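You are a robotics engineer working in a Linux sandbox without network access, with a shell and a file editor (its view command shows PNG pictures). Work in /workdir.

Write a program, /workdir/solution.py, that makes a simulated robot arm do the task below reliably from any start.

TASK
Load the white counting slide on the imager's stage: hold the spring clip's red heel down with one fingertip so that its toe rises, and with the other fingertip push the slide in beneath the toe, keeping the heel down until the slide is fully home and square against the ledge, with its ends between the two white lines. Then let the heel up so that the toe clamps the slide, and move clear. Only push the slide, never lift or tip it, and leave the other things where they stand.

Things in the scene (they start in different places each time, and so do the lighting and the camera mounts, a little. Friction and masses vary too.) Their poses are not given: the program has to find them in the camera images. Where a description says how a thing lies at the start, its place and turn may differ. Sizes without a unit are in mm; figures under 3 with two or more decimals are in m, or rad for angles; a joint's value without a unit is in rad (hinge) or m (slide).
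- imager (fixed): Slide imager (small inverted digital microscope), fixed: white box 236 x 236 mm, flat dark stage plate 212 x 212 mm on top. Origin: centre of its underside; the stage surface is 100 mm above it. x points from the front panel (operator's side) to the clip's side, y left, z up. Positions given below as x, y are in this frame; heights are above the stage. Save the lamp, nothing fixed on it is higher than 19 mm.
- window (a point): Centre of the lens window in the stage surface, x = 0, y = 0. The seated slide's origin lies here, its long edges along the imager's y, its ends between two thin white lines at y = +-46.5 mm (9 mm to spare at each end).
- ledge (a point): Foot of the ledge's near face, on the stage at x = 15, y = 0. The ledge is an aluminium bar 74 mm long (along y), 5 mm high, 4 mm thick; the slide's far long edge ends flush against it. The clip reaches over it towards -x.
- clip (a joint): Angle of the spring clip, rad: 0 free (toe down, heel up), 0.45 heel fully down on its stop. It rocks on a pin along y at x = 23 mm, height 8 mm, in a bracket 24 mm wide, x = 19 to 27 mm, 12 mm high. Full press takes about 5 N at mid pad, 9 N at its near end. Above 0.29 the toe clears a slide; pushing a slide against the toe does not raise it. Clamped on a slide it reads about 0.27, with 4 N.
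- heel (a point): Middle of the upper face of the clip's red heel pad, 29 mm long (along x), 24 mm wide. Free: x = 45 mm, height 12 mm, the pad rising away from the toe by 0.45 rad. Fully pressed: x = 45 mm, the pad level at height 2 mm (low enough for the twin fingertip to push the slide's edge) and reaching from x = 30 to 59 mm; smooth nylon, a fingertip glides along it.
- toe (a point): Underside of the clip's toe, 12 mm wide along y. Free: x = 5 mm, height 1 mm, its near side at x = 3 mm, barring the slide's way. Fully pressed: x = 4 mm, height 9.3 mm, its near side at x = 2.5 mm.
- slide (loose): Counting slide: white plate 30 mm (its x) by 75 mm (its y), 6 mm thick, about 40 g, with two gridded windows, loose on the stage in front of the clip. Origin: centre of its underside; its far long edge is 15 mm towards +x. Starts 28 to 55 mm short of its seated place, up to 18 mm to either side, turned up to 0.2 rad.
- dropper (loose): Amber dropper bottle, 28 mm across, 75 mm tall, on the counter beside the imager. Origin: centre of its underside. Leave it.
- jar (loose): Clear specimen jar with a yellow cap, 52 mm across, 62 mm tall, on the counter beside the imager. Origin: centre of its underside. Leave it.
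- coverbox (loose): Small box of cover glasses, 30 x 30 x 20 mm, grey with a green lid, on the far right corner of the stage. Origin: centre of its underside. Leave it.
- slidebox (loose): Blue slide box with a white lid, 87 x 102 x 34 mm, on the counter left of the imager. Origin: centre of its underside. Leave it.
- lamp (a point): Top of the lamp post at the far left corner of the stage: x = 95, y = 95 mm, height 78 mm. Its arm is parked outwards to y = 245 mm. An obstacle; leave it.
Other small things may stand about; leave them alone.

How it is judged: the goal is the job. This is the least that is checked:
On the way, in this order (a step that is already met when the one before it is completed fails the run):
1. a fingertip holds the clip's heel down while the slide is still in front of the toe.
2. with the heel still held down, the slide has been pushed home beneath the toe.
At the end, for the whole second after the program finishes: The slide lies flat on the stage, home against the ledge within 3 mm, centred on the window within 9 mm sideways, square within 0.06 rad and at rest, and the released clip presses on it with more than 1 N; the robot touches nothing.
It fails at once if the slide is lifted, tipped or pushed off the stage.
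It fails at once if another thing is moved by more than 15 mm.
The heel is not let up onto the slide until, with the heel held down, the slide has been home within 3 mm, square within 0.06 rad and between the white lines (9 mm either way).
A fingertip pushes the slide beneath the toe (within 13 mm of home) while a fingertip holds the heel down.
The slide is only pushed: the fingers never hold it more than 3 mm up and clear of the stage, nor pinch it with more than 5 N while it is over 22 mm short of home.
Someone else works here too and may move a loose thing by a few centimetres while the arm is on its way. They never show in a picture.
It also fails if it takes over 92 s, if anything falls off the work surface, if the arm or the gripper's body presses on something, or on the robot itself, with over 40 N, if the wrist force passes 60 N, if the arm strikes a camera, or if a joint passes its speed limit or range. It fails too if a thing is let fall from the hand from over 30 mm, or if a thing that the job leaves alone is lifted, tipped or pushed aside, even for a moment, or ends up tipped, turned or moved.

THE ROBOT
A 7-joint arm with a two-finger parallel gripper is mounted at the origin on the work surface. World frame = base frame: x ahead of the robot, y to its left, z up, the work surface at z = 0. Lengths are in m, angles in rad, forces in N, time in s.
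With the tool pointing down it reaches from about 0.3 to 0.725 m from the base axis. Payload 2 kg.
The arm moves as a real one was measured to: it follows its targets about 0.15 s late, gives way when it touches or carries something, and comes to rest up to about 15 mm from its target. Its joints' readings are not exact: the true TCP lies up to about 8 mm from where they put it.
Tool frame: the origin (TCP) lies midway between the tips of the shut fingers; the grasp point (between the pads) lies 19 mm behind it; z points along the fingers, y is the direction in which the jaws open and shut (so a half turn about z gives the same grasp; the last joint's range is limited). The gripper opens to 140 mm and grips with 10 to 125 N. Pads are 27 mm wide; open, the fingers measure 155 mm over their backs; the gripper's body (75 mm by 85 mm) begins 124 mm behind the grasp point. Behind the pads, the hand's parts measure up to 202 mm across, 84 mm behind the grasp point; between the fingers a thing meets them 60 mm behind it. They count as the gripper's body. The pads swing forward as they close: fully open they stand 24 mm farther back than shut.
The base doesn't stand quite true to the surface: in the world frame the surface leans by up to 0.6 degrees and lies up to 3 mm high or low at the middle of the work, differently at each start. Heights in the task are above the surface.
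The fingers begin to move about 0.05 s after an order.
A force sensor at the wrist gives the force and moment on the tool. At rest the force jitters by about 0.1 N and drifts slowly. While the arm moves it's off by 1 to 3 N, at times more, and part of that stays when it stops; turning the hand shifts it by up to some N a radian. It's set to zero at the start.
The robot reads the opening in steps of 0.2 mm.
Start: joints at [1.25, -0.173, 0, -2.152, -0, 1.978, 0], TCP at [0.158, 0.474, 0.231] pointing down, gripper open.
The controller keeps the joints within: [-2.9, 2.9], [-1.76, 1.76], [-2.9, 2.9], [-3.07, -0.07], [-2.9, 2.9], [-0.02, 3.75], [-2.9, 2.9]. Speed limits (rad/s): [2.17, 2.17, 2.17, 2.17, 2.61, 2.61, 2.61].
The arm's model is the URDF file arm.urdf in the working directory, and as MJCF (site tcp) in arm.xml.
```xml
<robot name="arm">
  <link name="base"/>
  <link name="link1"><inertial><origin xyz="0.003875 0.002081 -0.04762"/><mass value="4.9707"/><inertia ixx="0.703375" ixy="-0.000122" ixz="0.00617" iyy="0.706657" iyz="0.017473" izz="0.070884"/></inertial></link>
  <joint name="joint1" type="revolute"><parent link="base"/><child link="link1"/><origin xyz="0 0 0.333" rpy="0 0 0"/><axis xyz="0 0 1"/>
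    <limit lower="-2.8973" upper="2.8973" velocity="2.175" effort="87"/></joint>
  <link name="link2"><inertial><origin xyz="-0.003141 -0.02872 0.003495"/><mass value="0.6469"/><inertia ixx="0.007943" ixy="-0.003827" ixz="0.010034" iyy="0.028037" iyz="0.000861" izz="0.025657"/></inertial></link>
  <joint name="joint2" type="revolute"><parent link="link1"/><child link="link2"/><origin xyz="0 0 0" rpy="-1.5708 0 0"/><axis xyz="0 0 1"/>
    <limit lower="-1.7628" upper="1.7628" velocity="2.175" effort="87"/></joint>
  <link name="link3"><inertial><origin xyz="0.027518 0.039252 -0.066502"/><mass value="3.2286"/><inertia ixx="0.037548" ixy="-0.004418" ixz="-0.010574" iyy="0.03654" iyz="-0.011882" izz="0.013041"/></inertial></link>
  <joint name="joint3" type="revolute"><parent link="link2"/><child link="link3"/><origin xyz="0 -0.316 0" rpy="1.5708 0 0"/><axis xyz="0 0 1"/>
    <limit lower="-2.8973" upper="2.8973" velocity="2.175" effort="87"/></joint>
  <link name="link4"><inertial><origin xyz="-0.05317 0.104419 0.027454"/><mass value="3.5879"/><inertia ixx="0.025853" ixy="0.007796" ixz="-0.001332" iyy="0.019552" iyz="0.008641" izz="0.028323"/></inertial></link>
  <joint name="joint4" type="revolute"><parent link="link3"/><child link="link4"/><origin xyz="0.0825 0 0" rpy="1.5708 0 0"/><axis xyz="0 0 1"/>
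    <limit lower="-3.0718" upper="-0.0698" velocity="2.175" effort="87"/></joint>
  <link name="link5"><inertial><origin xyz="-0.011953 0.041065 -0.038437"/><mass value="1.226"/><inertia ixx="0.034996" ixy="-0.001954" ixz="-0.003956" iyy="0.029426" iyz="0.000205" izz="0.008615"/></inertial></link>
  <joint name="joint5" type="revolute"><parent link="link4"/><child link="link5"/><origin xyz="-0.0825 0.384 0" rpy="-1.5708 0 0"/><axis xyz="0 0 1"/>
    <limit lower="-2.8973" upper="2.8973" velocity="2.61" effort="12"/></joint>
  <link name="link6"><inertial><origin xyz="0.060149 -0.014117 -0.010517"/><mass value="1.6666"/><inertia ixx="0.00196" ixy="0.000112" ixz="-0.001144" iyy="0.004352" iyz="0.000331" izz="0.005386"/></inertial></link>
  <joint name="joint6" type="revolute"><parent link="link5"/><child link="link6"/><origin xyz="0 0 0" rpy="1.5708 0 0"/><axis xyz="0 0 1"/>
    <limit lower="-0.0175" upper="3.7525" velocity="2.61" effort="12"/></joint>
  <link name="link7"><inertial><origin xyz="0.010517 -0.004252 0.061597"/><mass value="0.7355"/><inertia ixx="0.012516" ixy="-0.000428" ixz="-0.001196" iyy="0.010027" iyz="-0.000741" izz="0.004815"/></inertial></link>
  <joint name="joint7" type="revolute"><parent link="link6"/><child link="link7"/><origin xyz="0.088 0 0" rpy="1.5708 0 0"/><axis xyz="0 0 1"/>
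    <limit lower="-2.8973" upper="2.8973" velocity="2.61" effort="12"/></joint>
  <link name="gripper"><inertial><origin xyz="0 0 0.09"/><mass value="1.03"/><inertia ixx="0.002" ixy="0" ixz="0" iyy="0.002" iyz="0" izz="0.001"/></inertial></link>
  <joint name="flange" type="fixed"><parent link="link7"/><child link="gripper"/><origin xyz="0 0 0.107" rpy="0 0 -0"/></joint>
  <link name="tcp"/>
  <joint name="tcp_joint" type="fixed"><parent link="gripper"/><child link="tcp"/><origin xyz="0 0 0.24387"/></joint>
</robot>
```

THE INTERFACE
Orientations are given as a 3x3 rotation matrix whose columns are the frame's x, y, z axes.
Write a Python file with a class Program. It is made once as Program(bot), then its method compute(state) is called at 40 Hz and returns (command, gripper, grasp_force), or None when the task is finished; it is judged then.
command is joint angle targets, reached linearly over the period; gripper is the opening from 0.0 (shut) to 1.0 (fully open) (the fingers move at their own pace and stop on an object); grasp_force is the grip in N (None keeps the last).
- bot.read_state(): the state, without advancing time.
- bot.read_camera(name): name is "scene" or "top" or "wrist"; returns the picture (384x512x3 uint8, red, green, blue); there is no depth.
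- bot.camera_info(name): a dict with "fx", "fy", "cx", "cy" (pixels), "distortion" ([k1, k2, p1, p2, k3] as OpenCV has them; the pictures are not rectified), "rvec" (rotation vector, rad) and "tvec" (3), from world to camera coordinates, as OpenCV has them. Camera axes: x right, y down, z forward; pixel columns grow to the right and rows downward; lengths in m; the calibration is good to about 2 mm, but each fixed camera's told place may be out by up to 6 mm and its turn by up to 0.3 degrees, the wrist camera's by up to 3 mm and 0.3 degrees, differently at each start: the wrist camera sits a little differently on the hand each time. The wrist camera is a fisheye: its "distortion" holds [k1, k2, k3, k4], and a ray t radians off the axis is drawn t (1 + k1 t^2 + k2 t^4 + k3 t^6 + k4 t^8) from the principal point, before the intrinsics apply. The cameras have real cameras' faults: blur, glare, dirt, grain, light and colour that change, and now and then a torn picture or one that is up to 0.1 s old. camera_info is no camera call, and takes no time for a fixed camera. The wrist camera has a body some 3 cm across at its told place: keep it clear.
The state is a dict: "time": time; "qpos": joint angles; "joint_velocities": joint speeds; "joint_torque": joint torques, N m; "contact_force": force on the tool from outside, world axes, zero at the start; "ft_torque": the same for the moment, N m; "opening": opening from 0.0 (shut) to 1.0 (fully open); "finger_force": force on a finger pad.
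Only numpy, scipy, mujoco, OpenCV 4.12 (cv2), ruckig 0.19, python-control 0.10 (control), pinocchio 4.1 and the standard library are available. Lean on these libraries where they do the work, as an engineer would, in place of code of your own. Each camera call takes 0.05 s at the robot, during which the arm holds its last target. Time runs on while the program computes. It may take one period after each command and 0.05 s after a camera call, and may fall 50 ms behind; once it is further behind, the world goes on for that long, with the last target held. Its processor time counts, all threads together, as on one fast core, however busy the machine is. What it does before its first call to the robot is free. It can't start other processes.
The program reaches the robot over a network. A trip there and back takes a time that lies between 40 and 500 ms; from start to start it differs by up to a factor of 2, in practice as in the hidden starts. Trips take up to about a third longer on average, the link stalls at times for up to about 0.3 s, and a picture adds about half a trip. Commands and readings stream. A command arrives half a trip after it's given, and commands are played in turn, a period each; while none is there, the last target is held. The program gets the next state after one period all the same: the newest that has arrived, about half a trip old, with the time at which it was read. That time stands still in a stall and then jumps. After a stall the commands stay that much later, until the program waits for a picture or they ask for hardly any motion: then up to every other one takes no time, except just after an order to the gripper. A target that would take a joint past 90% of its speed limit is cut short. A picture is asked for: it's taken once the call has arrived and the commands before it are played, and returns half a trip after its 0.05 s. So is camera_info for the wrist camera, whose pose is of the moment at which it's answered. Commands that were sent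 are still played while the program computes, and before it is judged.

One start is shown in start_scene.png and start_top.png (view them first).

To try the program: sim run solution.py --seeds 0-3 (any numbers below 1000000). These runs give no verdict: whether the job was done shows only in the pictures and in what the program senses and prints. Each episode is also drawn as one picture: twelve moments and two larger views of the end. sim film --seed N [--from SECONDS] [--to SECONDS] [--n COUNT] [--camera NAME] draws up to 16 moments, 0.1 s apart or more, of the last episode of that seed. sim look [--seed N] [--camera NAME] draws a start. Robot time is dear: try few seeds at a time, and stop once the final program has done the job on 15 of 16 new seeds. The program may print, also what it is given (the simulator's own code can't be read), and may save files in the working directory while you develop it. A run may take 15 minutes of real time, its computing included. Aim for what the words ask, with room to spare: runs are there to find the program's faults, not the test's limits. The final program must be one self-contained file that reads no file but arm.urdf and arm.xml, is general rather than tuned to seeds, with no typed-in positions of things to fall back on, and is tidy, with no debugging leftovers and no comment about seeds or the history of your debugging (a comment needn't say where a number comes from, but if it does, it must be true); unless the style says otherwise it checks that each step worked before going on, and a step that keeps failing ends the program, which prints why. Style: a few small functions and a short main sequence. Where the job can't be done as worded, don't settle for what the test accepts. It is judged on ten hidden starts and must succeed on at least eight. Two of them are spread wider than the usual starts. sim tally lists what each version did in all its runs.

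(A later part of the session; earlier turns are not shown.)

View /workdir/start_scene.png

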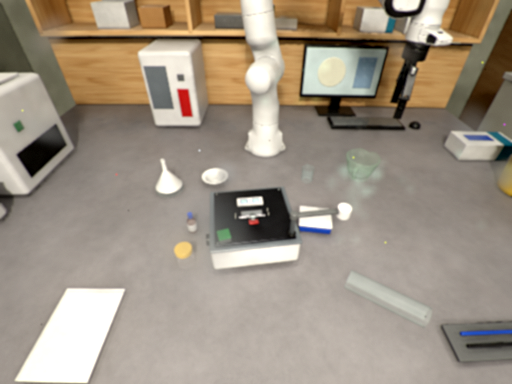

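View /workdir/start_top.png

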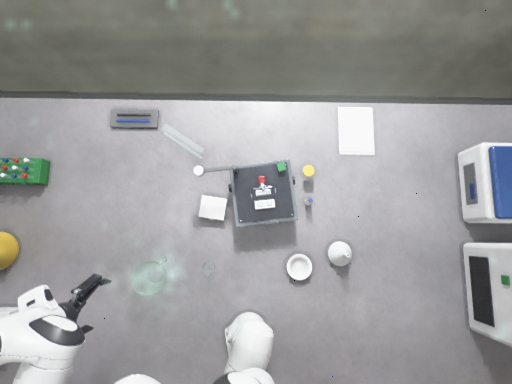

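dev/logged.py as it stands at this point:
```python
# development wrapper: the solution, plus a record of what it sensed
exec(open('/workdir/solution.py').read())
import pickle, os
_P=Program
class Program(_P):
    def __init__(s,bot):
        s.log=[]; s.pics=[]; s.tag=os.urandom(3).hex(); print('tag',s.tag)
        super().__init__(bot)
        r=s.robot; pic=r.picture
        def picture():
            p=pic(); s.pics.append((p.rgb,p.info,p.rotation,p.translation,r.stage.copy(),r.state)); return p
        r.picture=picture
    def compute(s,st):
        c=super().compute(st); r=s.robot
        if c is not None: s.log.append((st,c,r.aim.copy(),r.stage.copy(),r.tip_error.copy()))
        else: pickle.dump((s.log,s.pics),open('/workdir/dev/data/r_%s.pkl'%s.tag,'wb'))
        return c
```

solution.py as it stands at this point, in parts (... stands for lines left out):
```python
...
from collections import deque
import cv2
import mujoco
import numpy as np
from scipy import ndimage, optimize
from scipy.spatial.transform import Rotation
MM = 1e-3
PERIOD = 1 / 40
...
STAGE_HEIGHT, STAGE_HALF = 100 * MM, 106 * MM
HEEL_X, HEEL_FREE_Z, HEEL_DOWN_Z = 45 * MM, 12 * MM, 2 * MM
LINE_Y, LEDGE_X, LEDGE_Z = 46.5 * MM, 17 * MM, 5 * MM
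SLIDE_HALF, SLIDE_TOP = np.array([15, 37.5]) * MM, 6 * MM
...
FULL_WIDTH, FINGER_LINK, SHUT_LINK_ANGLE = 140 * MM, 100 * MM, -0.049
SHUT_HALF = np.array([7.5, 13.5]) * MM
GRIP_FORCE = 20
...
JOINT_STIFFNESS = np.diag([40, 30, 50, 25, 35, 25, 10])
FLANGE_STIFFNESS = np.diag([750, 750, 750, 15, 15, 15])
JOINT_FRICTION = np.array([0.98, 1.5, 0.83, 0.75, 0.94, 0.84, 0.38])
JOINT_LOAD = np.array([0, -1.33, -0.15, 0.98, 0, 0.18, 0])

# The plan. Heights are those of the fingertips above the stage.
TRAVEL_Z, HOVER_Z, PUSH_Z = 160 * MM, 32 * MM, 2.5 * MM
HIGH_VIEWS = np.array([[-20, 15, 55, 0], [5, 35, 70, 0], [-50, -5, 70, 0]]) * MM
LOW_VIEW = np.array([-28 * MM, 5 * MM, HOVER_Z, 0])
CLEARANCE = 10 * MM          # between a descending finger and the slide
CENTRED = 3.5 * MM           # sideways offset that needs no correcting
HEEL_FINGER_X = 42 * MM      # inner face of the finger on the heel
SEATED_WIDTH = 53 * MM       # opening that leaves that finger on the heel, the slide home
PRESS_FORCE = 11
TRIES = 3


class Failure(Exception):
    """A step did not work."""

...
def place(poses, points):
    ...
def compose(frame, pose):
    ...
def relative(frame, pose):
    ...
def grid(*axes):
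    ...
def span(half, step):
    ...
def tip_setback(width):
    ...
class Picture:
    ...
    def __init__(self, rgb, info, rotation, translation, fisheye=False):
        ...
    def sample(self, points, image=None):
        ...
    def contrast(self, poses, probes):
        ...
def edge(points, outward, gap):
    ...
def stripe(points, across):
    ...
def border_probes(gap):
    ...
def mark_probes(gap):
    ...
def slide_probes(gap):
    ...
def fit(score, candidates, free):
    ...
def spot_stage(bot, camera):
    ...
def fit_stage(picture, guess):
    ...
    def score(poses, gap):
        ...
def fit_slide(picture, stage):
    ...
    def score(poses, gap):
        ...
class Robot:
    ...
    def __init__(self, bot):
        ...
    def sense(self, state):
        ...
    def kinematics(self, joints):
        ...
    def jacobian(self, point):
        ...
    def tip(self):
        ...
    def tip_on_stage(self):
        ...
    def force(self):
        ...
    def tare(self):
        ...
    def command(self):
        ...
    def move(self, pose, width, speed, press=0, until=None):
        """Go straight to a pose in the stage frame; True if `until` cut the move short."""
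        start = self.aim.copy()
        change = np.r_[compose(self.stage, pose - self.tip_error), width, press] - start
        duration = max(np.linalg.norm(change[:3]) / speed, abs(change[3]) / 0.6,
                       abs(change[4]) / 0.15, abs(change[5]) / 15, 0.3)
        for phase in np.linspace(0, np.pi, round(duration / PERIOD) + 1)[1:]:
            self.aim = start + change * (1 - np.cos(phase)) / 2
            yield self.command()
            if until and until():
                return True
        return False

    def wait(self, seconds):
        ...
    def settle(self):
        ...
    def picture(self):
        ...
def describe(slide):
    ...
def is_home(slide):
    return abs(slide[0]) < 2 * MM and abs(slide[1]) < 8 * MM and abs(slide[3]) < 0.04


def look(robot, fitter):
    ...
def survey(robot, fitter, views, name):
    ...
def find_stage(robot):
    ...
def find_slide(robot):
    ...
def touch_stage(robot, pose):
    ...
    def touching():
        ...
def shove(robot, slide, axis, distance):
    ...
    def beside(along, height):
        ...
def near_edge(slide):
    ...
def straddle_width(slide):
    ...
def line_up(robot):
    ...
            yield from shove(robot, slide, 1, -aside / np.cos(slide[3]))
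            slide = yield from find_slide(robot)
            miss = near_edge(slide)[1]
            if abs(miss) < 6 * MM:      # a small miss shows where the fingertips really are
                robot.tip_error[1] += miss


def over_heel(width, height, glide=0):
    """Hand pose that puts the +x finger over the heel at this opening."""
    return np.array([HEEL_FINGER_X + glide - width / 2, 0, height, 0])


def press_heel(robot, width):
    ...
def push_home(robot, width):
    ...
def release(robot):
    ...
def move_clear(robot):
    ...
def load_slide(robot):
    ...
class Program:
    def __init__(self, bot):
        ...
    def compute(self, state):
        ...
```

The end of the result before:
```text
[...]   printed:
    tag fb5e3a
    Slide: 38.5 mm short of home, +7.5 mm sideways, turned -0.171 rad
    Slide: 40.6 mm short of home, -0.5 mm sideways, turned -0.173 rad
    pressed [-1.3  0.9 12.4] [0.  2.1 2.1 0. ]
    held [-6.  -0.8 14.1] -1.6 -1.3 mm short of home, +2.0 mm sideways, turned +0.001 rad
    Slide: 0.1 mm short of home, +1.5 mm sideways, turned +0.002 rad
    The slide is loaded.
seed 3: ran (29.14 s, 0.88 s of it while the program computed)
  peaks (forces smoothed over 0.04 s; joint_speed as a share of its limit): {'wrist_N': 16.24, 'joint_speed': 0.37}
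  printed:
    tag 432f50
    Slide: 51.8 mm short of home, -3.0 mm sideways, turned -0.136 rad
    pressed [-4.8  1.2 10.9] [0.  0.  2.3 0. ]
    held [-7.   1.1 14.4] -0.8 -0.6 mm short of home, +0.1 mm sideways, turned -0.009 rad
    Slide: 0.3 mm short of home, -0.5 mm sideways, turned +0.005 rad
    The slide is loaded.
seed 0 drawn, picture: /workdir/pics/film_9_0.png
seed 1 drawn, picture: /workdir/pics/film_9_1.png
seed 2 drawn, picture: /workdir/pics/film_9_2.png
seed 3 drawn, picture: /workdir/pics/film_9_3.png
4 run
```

```bash
cd /workdir; python dev/plot.py 2aa00c; cat > dev/ov.py <<'E'
import sys,glob,pickle; sys.path.insert(0,'.')
from solution import *
rows=[]
for tag in sys.argv[1:]:
    log,pics=pickle.load(open('dev/data/r_%s.pkl'%tag,'rb')); S=log[-1][3]; row=[]
    held=[i for i,p in enumerate(pics) if p[5]['opening']<.5]
    for k in (0,2,held[0] if held else 3,len(pics)-1):
        p=Picture(*pics[k][:4],True); xs=np.arange(-.075,.045,.00025); ys=np.arange(-.06,.06,.00025)
        G=place(S,grid(xs,ys,[.005])).reshape(len(xs),len(ys),3)
        im=np.dstack([p.sample(G,p.rgb[...,c]) for c in(2,1,0)]).copy()
        px=lambda x,y:(int((y+.06)*4000),int((x+.075)*4000))
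        for x in(-.015,.015,.019): cv2.line(im,px(x,-.045),px(x,.045),(0,255,255))
        sl=fit_slide(p,S)
        if sl is not None:
            for q in place(sl,slide_probes(0)[0]): cv2.circle(im,px(*q[:2]),1,(0,0,255),-1)
        row.append(im)
    rows.append(np.hstack(row))
cv2.imwrite('dev/o.png',np.vstack(rows))
E
python dev/ov.py 2aa00c fb5e3a 432f50
```

View /workdir/dev/o.png

View /workdir/dev/p.png

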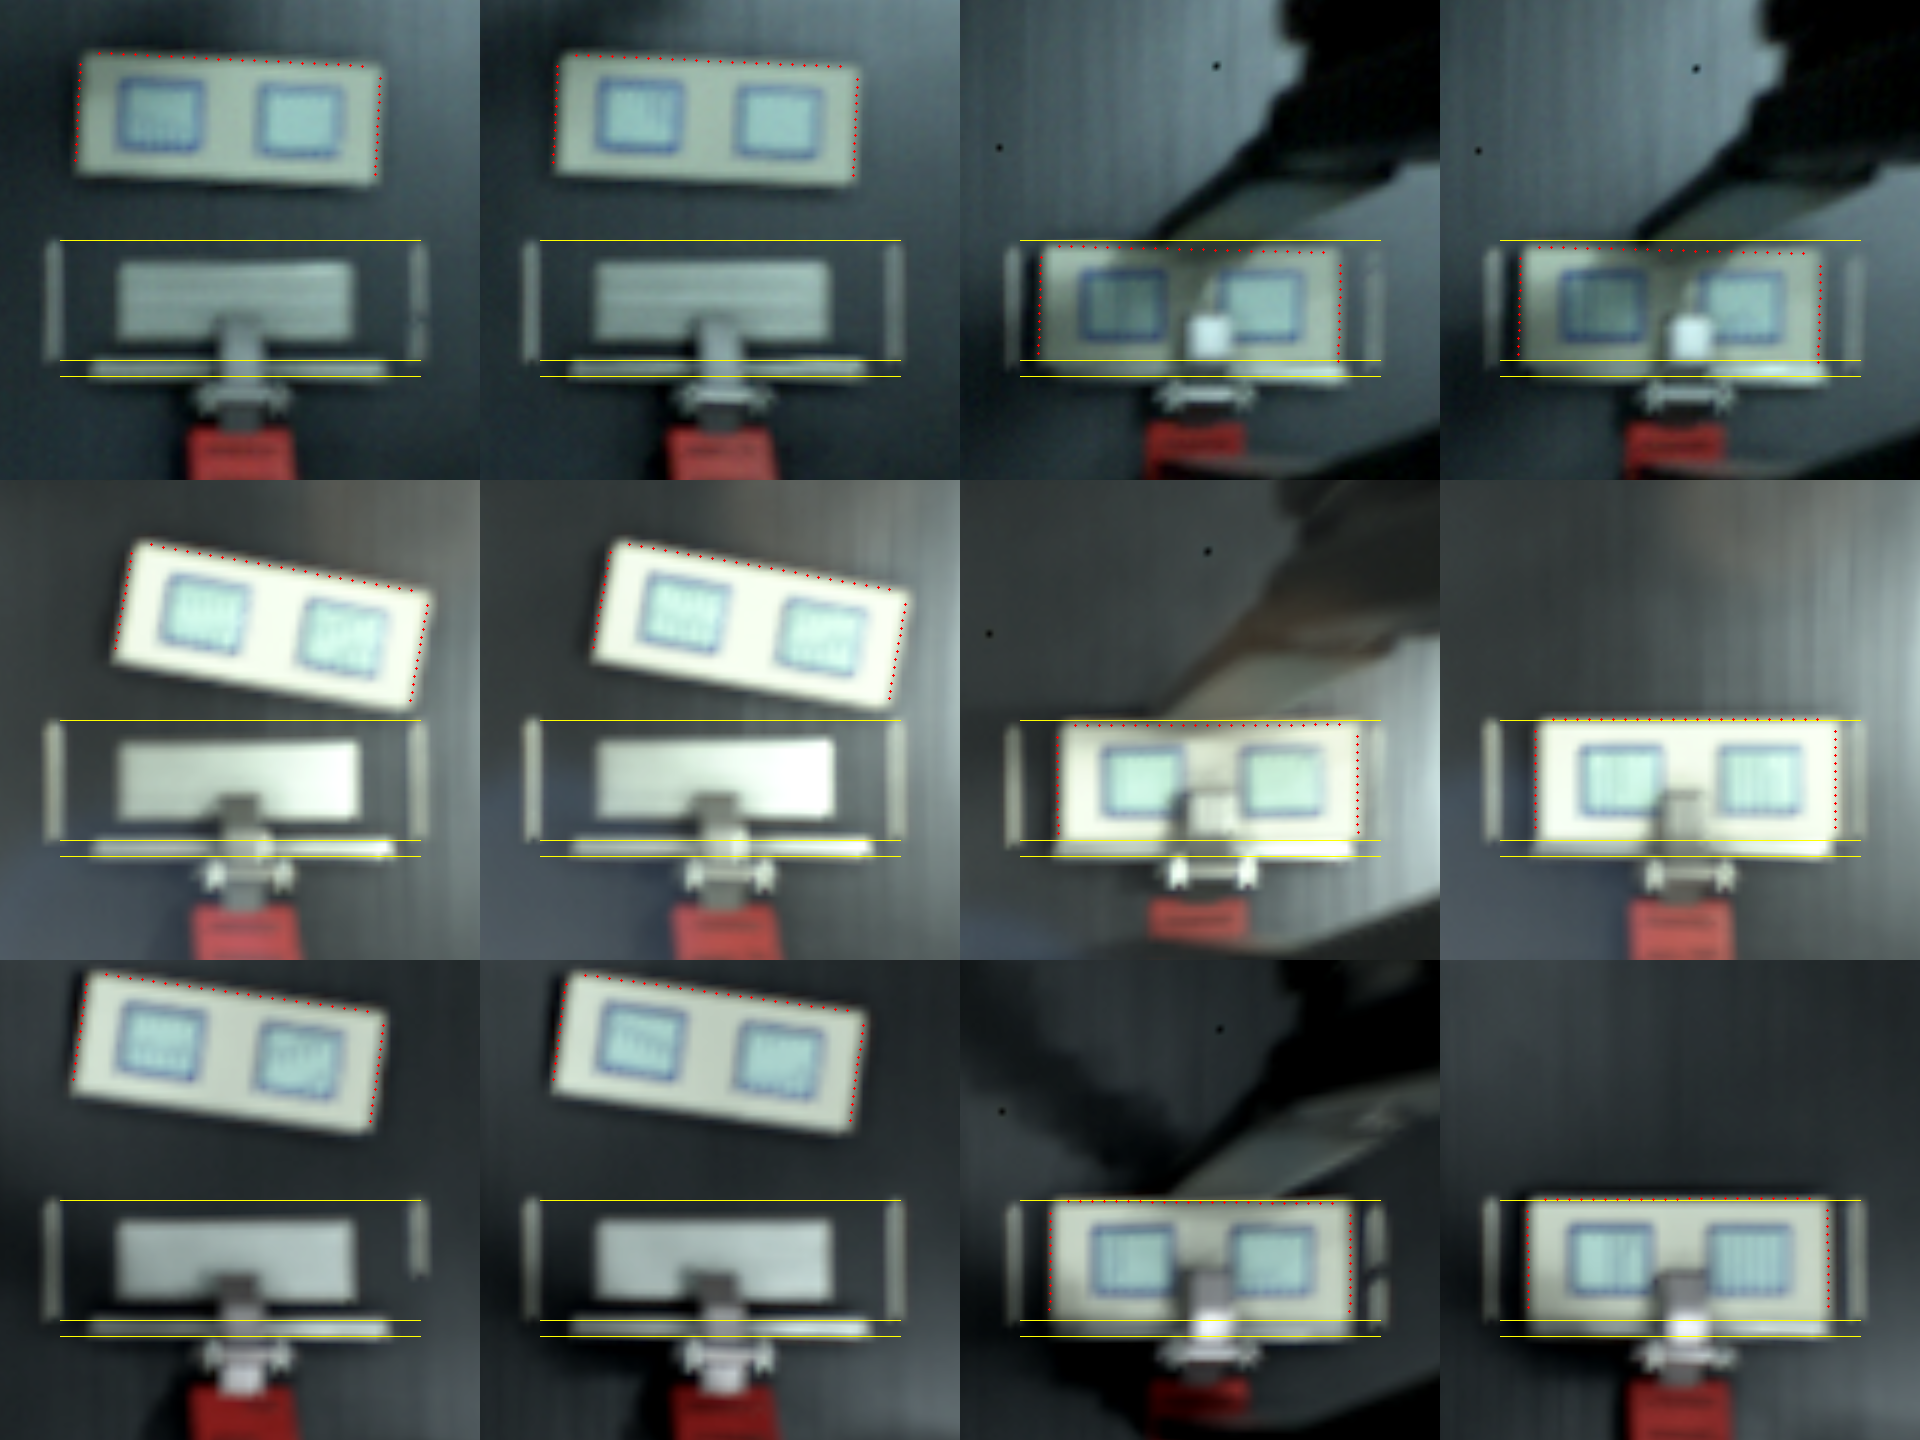

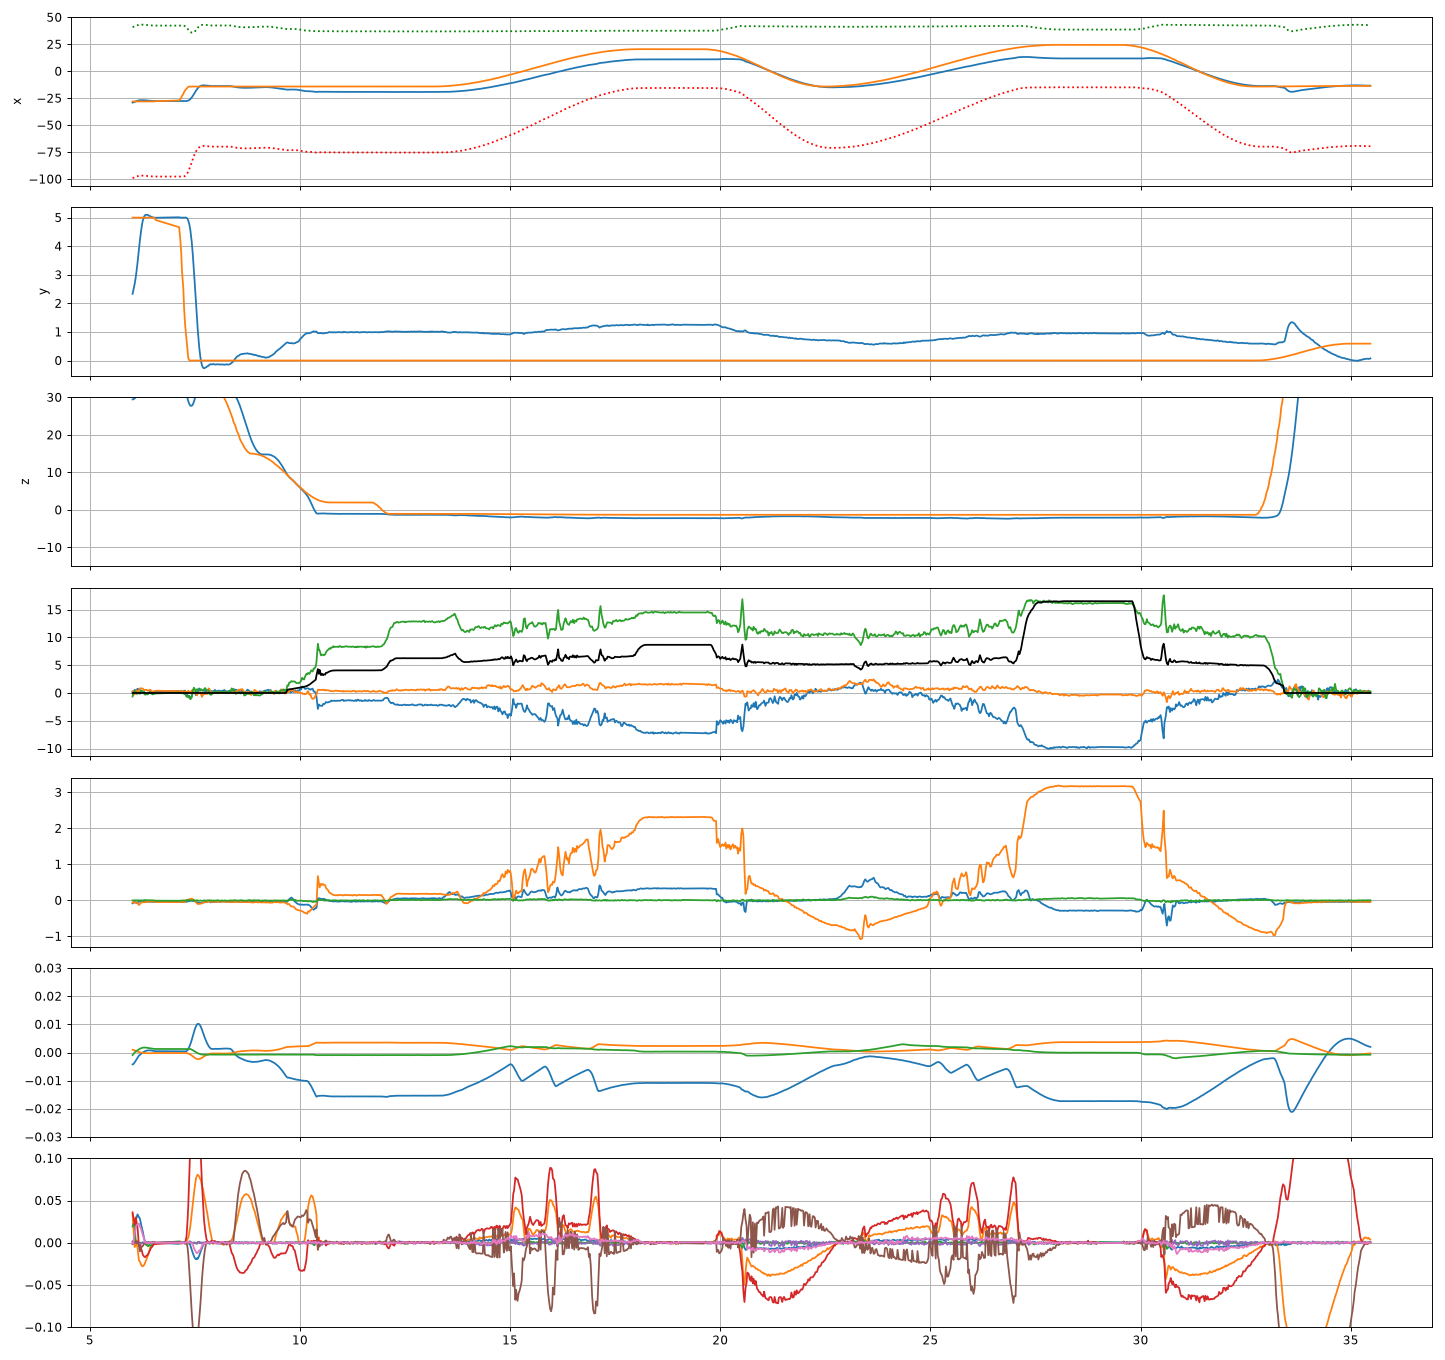

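```bash
cd /workdir; python - <<'E'
s=open('solution.py').read()
s=s.replace('''HEEL_FINGER_X = 42 * MM      # inner face of the finger on the heel
SEATED_WIDTH = 53 * MM       # opening that leaves that finger on the heel, the slide home
''','''HEEL_FINGER_X = 46 * MM      # inner face of the finger on the heel
''')
s=s.replace("abs(change[4]) / 0.15","abs(change[4]) / 0.1")
s=s.replace('''    return abs(slide[0]) < 2 * MM and abs(slide[1]) < 8 * MM and abs(slide[3]) < 0.04''','''    """While the arm pushes it flexes, and the slide then reads a little past home."""
    return -2 * MM < slide[0] < 5 * MM and abs(slide[1]) < 8 * MM and abs(slide[3]) < 0.045''')
a=s.index('def over_heel('); b=s.index('class Program')
s=s[:a]+'''def move_on_heel(robot, width, height, speed, press=0, until=None, finger_x=HEEL_FINGER_X):
    """Move so that the +x finger stays over the heel whatever the opening."""
    return robot.move((finger_x - width / 2, 0, height, 0), width, speed, press, until)


def press_heel(robot, width):
    """Feel for the heel's stop and hold it there, with the other fingertip behind the slide."""
    yield from move_on_heel(robot, width, HOVER_Z, 0.05)
    yield from robot.settle()
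    robot.tare()
    yield from move_on_heel(robot, width, HEEL_FREE_Z + 4 * MM, 0.02)
    yield from move_on_heel(robot, width, -12 * MM, 0.006, PRESS_FORCE / 2,
                            until=lambda: robot.force()[2] > 7)
    for _ in range(TRIES):
        robot.tip_error[2] += HEEL_DOWN_Z - robot.tip_on_stage()[2]
        if abs(robot.tip_error[2]) > 11 * MM:
            break
        yield from move_on_heel(robot, width, HEEL_DOWN_Z, 0.02, PRESS_FORCE)
        yield from robot.wait(0.9)
        print("pressed", robot.force().round(1), (robot.tip_error / MM).round(1), round((robot.tip_on_stage()[0]+width/2)/MM,1))
        if robot.force()[2] > 8:
            return
    raise Failure("the heel's stop was not felt at its height")


def release(robot):
    """Take the pushing finger back, then let the heel up slowly."""
    finger_x = robot.tip_on_stage()[0] + robot.aim[4] / 2
    width = min(robot.aim[4] + 12 * MM, FULL_WIDTH)
    yield from move_on_heel(robot, width, HEEL_DOWN_Z, 0.008, PRESS_FORCE, finger_x=finger_x)
    yield from move_on_heel(robot, width, HEEL_FREE_Z, 0.006, finger_x=finger_x)
    yield from move_on_heel(robot, width, HOVER_Z, 0.03, finger_x=finger_x)


def open_clip(robot):
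    """Line the slide up and press the heel; start over if the slide was moved meanwhile."""
    for _ in range(2):
        slide = yield from line_up(robot)
        yield from press_heel(robot, straddle_width(slide))
        now = look(robot, fit_slide)
        print("now", now is not None and describe(now))
        if now is None or np.linalg.norm(now[:2] - slide[:2]) < 5 * MM:
            return
        yield from release(robot)
    raise Failure("the slide does not stay where it was lined up")


def push_home(robot):
    """Close the jaws about the finger on the heel until the slide is against the ledge."""
    for overtravel in (7 * MM, 12 * MM):
        width = HEEL_FINGER_X + SLIDE_HALF[0] - overtravel
        yield from move_on_heel(robot, width, HEEL_DOWN_Z, 0.006, PRESS_FORCE)
        yield from robot.wait(1.0)
        slide = look(robot, fit_slide)
        pusher_x = robot.tip_on_stage()[0] - width / 2
        print("held", robot.force().round(1), round(robot.state["finger_force"],1), round(pusher_x / MM, 1), slide is not None and describe(slide))
        felt_ledge = abs(pusher_x + SLIDE_HALF[0]) < 5 * MM and robot.force()[0] < -2
        if felt_ledge if slide is None else is_home(slide):
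            return
    raise Failure("the slide does not go home")


def move_clear(robot):
    if robot.aim[5] > 0:
        yield from release(robot)
    x, y, _, yaw = robot.tip_on_stage()
    yield from robot.move((x, y, TRAVEL_Z, yaw), robot.aim[4], 0.07)
    yield from robot.wait(0.5)


def load_slide(robot):
    try:
        yield from find_stage(robot)
        yield from open_clip(robot)
        yield from push_home(robot)
        yield from release(robot)
        if not is_home((yield from find_slide(robot))):
            raise Failure("the slide is not home under the clip")
        print("The slide is loaded.")
    except Failure as failure:
        print("Stopped:", failure)
    if robot.stage is not None:
        yield from move_clear(robot)


'''+s[b:]
open('solution.py','w').write(s)
E
sim run dev/logged.py --seeds 1,4,5,6 | tee dev/out.txt; python dev/plot.py $(grep -o 'tag .*' dev/out.txt | head -1| cut -c5-)
```

View /workdir/dev/p.png

```text
seed 1: ran (30.14 s, 0.99 s of it while the program computed)
  peaks (forces smoothed over 0.04 s; joint_speed as a share of its limit): {'wrist_N': 20.33, 'joint_speed': 0.44}
  printed:
    tag 2c9534
    Slide: 44.8 mm short of home, -3.6 mm sideways, turned -0.045 rad
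    pressed [-1.8  0.7 10.9] [0.  0.  3.7 0. ] 44.6
    now 44.6 mm short of home, -2.9 mm sideways, turned -0.044 rad
    held [-9.4 -0.8 17.5] 17.6 -14.8 -2.3 mm short of home, -2.2 mm sideways, turned -0.020 rad
    Slide: -1.0 mm short of home, -2.5 mm sideways, turned -0.004 rad
    The slide is loaded.
seed 4: ran (30.62 s, 0.97 s of it while the program computed)
  peaks (forces smoothed over 0.04 s; joint_speed as a share of its limit): {'wrist_N': 18.79, 'joint_speed': 0.32}
  printed:
    tag e3516c
    Slide: 38.6 mm short of home, -4.8 mm sideways, turned -0.127 rad
    pressed [-2.5  1.  11.3] [ 0.   0.  -1.2  0. ] 45.2
    now 38.7 mm short of home, -5.3 mm sideways, turned -0.125 rad
    held [-8.7  0.7 16.4] 17.1 -13.7 -0.8 mm short of home, -3.6 mm sideways, turned -0.006 rad
    Slide: 0.9 mm short of home, -3.8 mm sideways, turned +0.009 rad
    The slide is loaded.
seed 5: ran (31.16 s, 0.95 s of it while the program computed)
  peaks (forces smoothed over 0.04 s; joint_speed as a share of its limit): {'wrist_N': 20.64, 'joint_speed': 0.33}
  printed:
    tag 474e38
    Slide: 53.0 mm short of home, -4.8 mm sideways, turned -0.184 rad
    pressed [-2.3  0.8 11.1] [0.  0.  0.3 0. ] 45.3
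    now 53.0 mm short of home, -5.1 mm sideways, turned -0.182 rad
    held [-8.   0.3 16.7] 16.3 -13.1 21.3 mm short of home, +59.6 mm sideways, turned +0.274 rad
    held [-9.8  1.1 16.9] 17.2 -12.8 20.1 mm short of home, +59.9 mm sideways, turned +0.307 rad
    Stopped: the slide does not go home
seed 6: ran (39.81 s, 1.18 s of it while the program computed)
  peaks (forces smoothed over 0.04 s; joint_speed as a share of its limit): {'wrist_N': 18.51, 'joint_speed': 0.35}
  printed:
    tag 76d057
    Slide: 28.1 mm short of home, +4.1 mm sideways, turned -0.066 rad
    Slide: 29.1 mm short of home, -1.0 mm sideways, turned -0.074 rad
    pressed [-2.3  0.5 11.2] [0.  0.1 4.4 0. ] 45.1
    now 28.8 mm short of home, -0.8 mm sideways, turned -0.067 rad
    held [-8.  -0.8 16.3] 15.6 -12.8 -1.5 mm short of home, +0.3 mm sideways, turned -0.005 rad
    Slide: -0.2 mm short of home, +0.3 mm sideways, turned +0.010 rad
    The slide is loaded.
seed 1 drawn, picture: /workdir/pics/film_13_1.png
seed 4 drawn, picture: /workdir/pics/film_13_4.png
seed 5 drawn, picture: /workdir/pics/film_13_5.png
seed 6 drawn, picture: /workdir/pics/film_13_6.png
4 run
```

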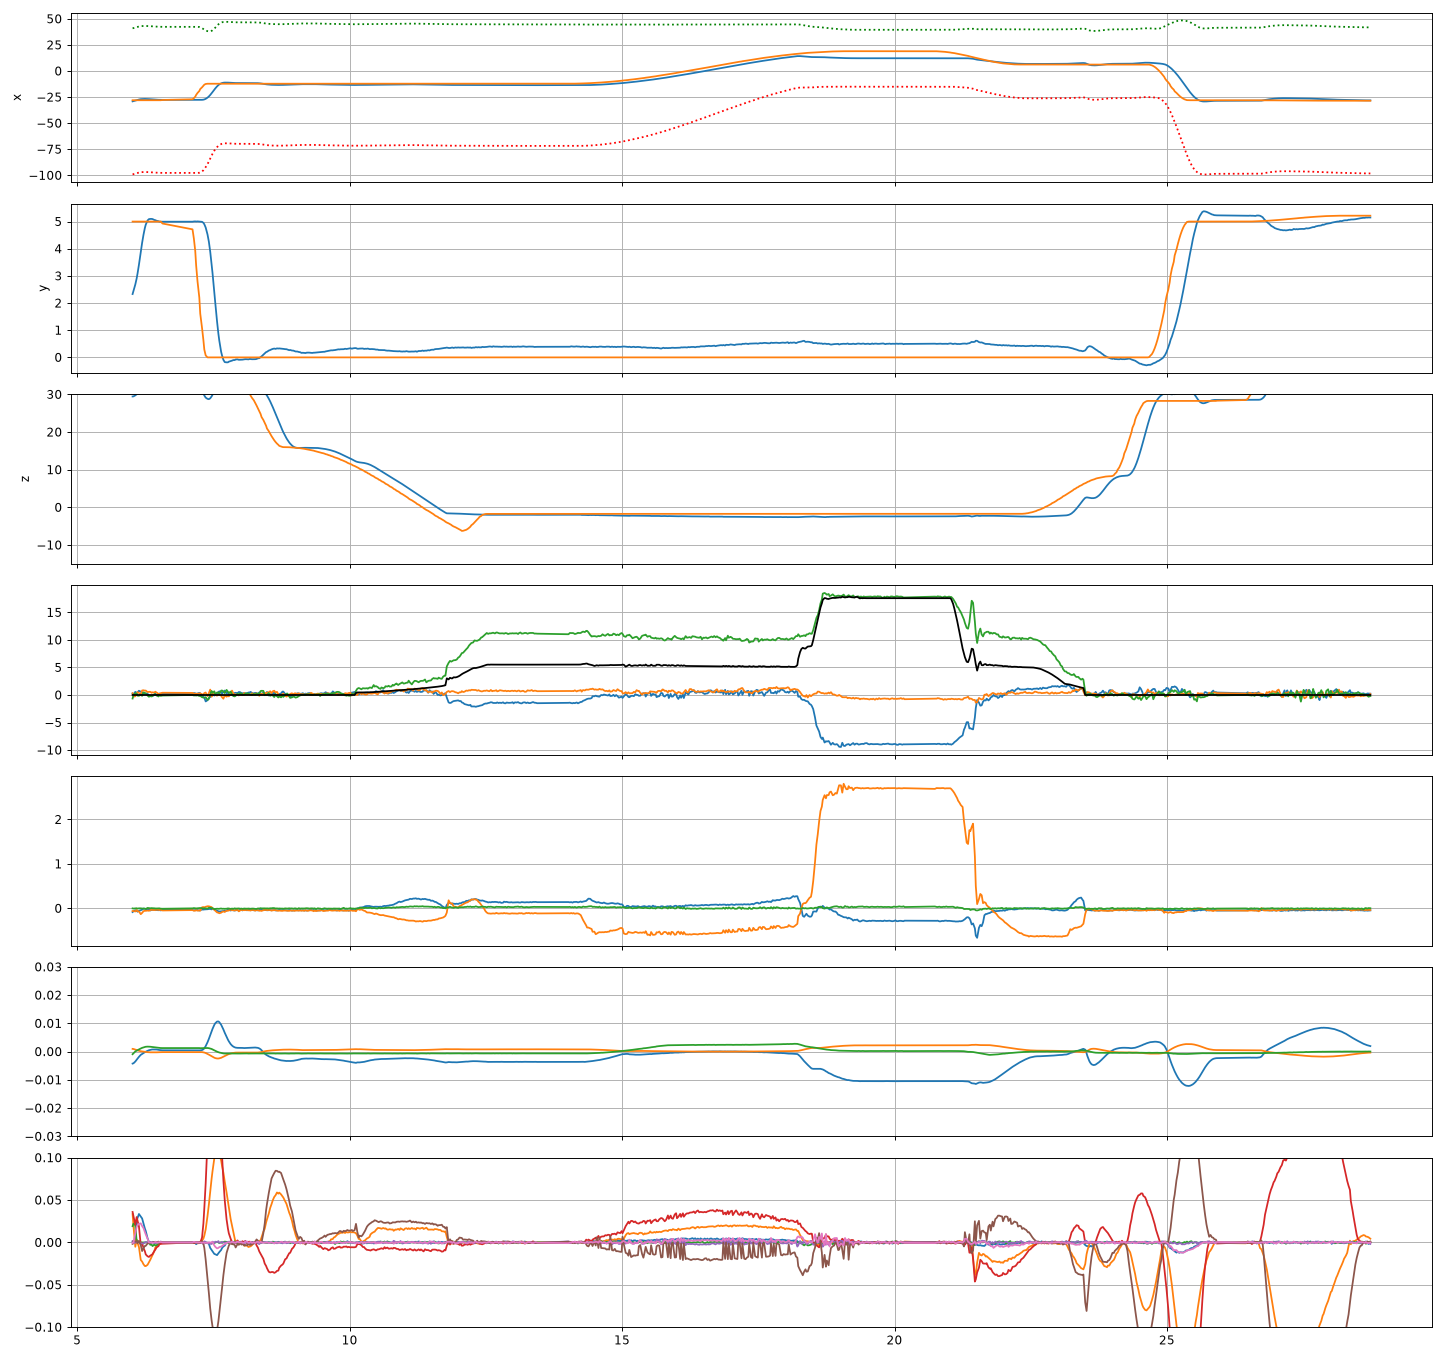

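```bash
cd /workdir; python dev/ov.py 474e38 e3516c 76d057; python dev/plot.py 474e38
```

View /workdir/dev/o.png

View /workdir/dev/w.png

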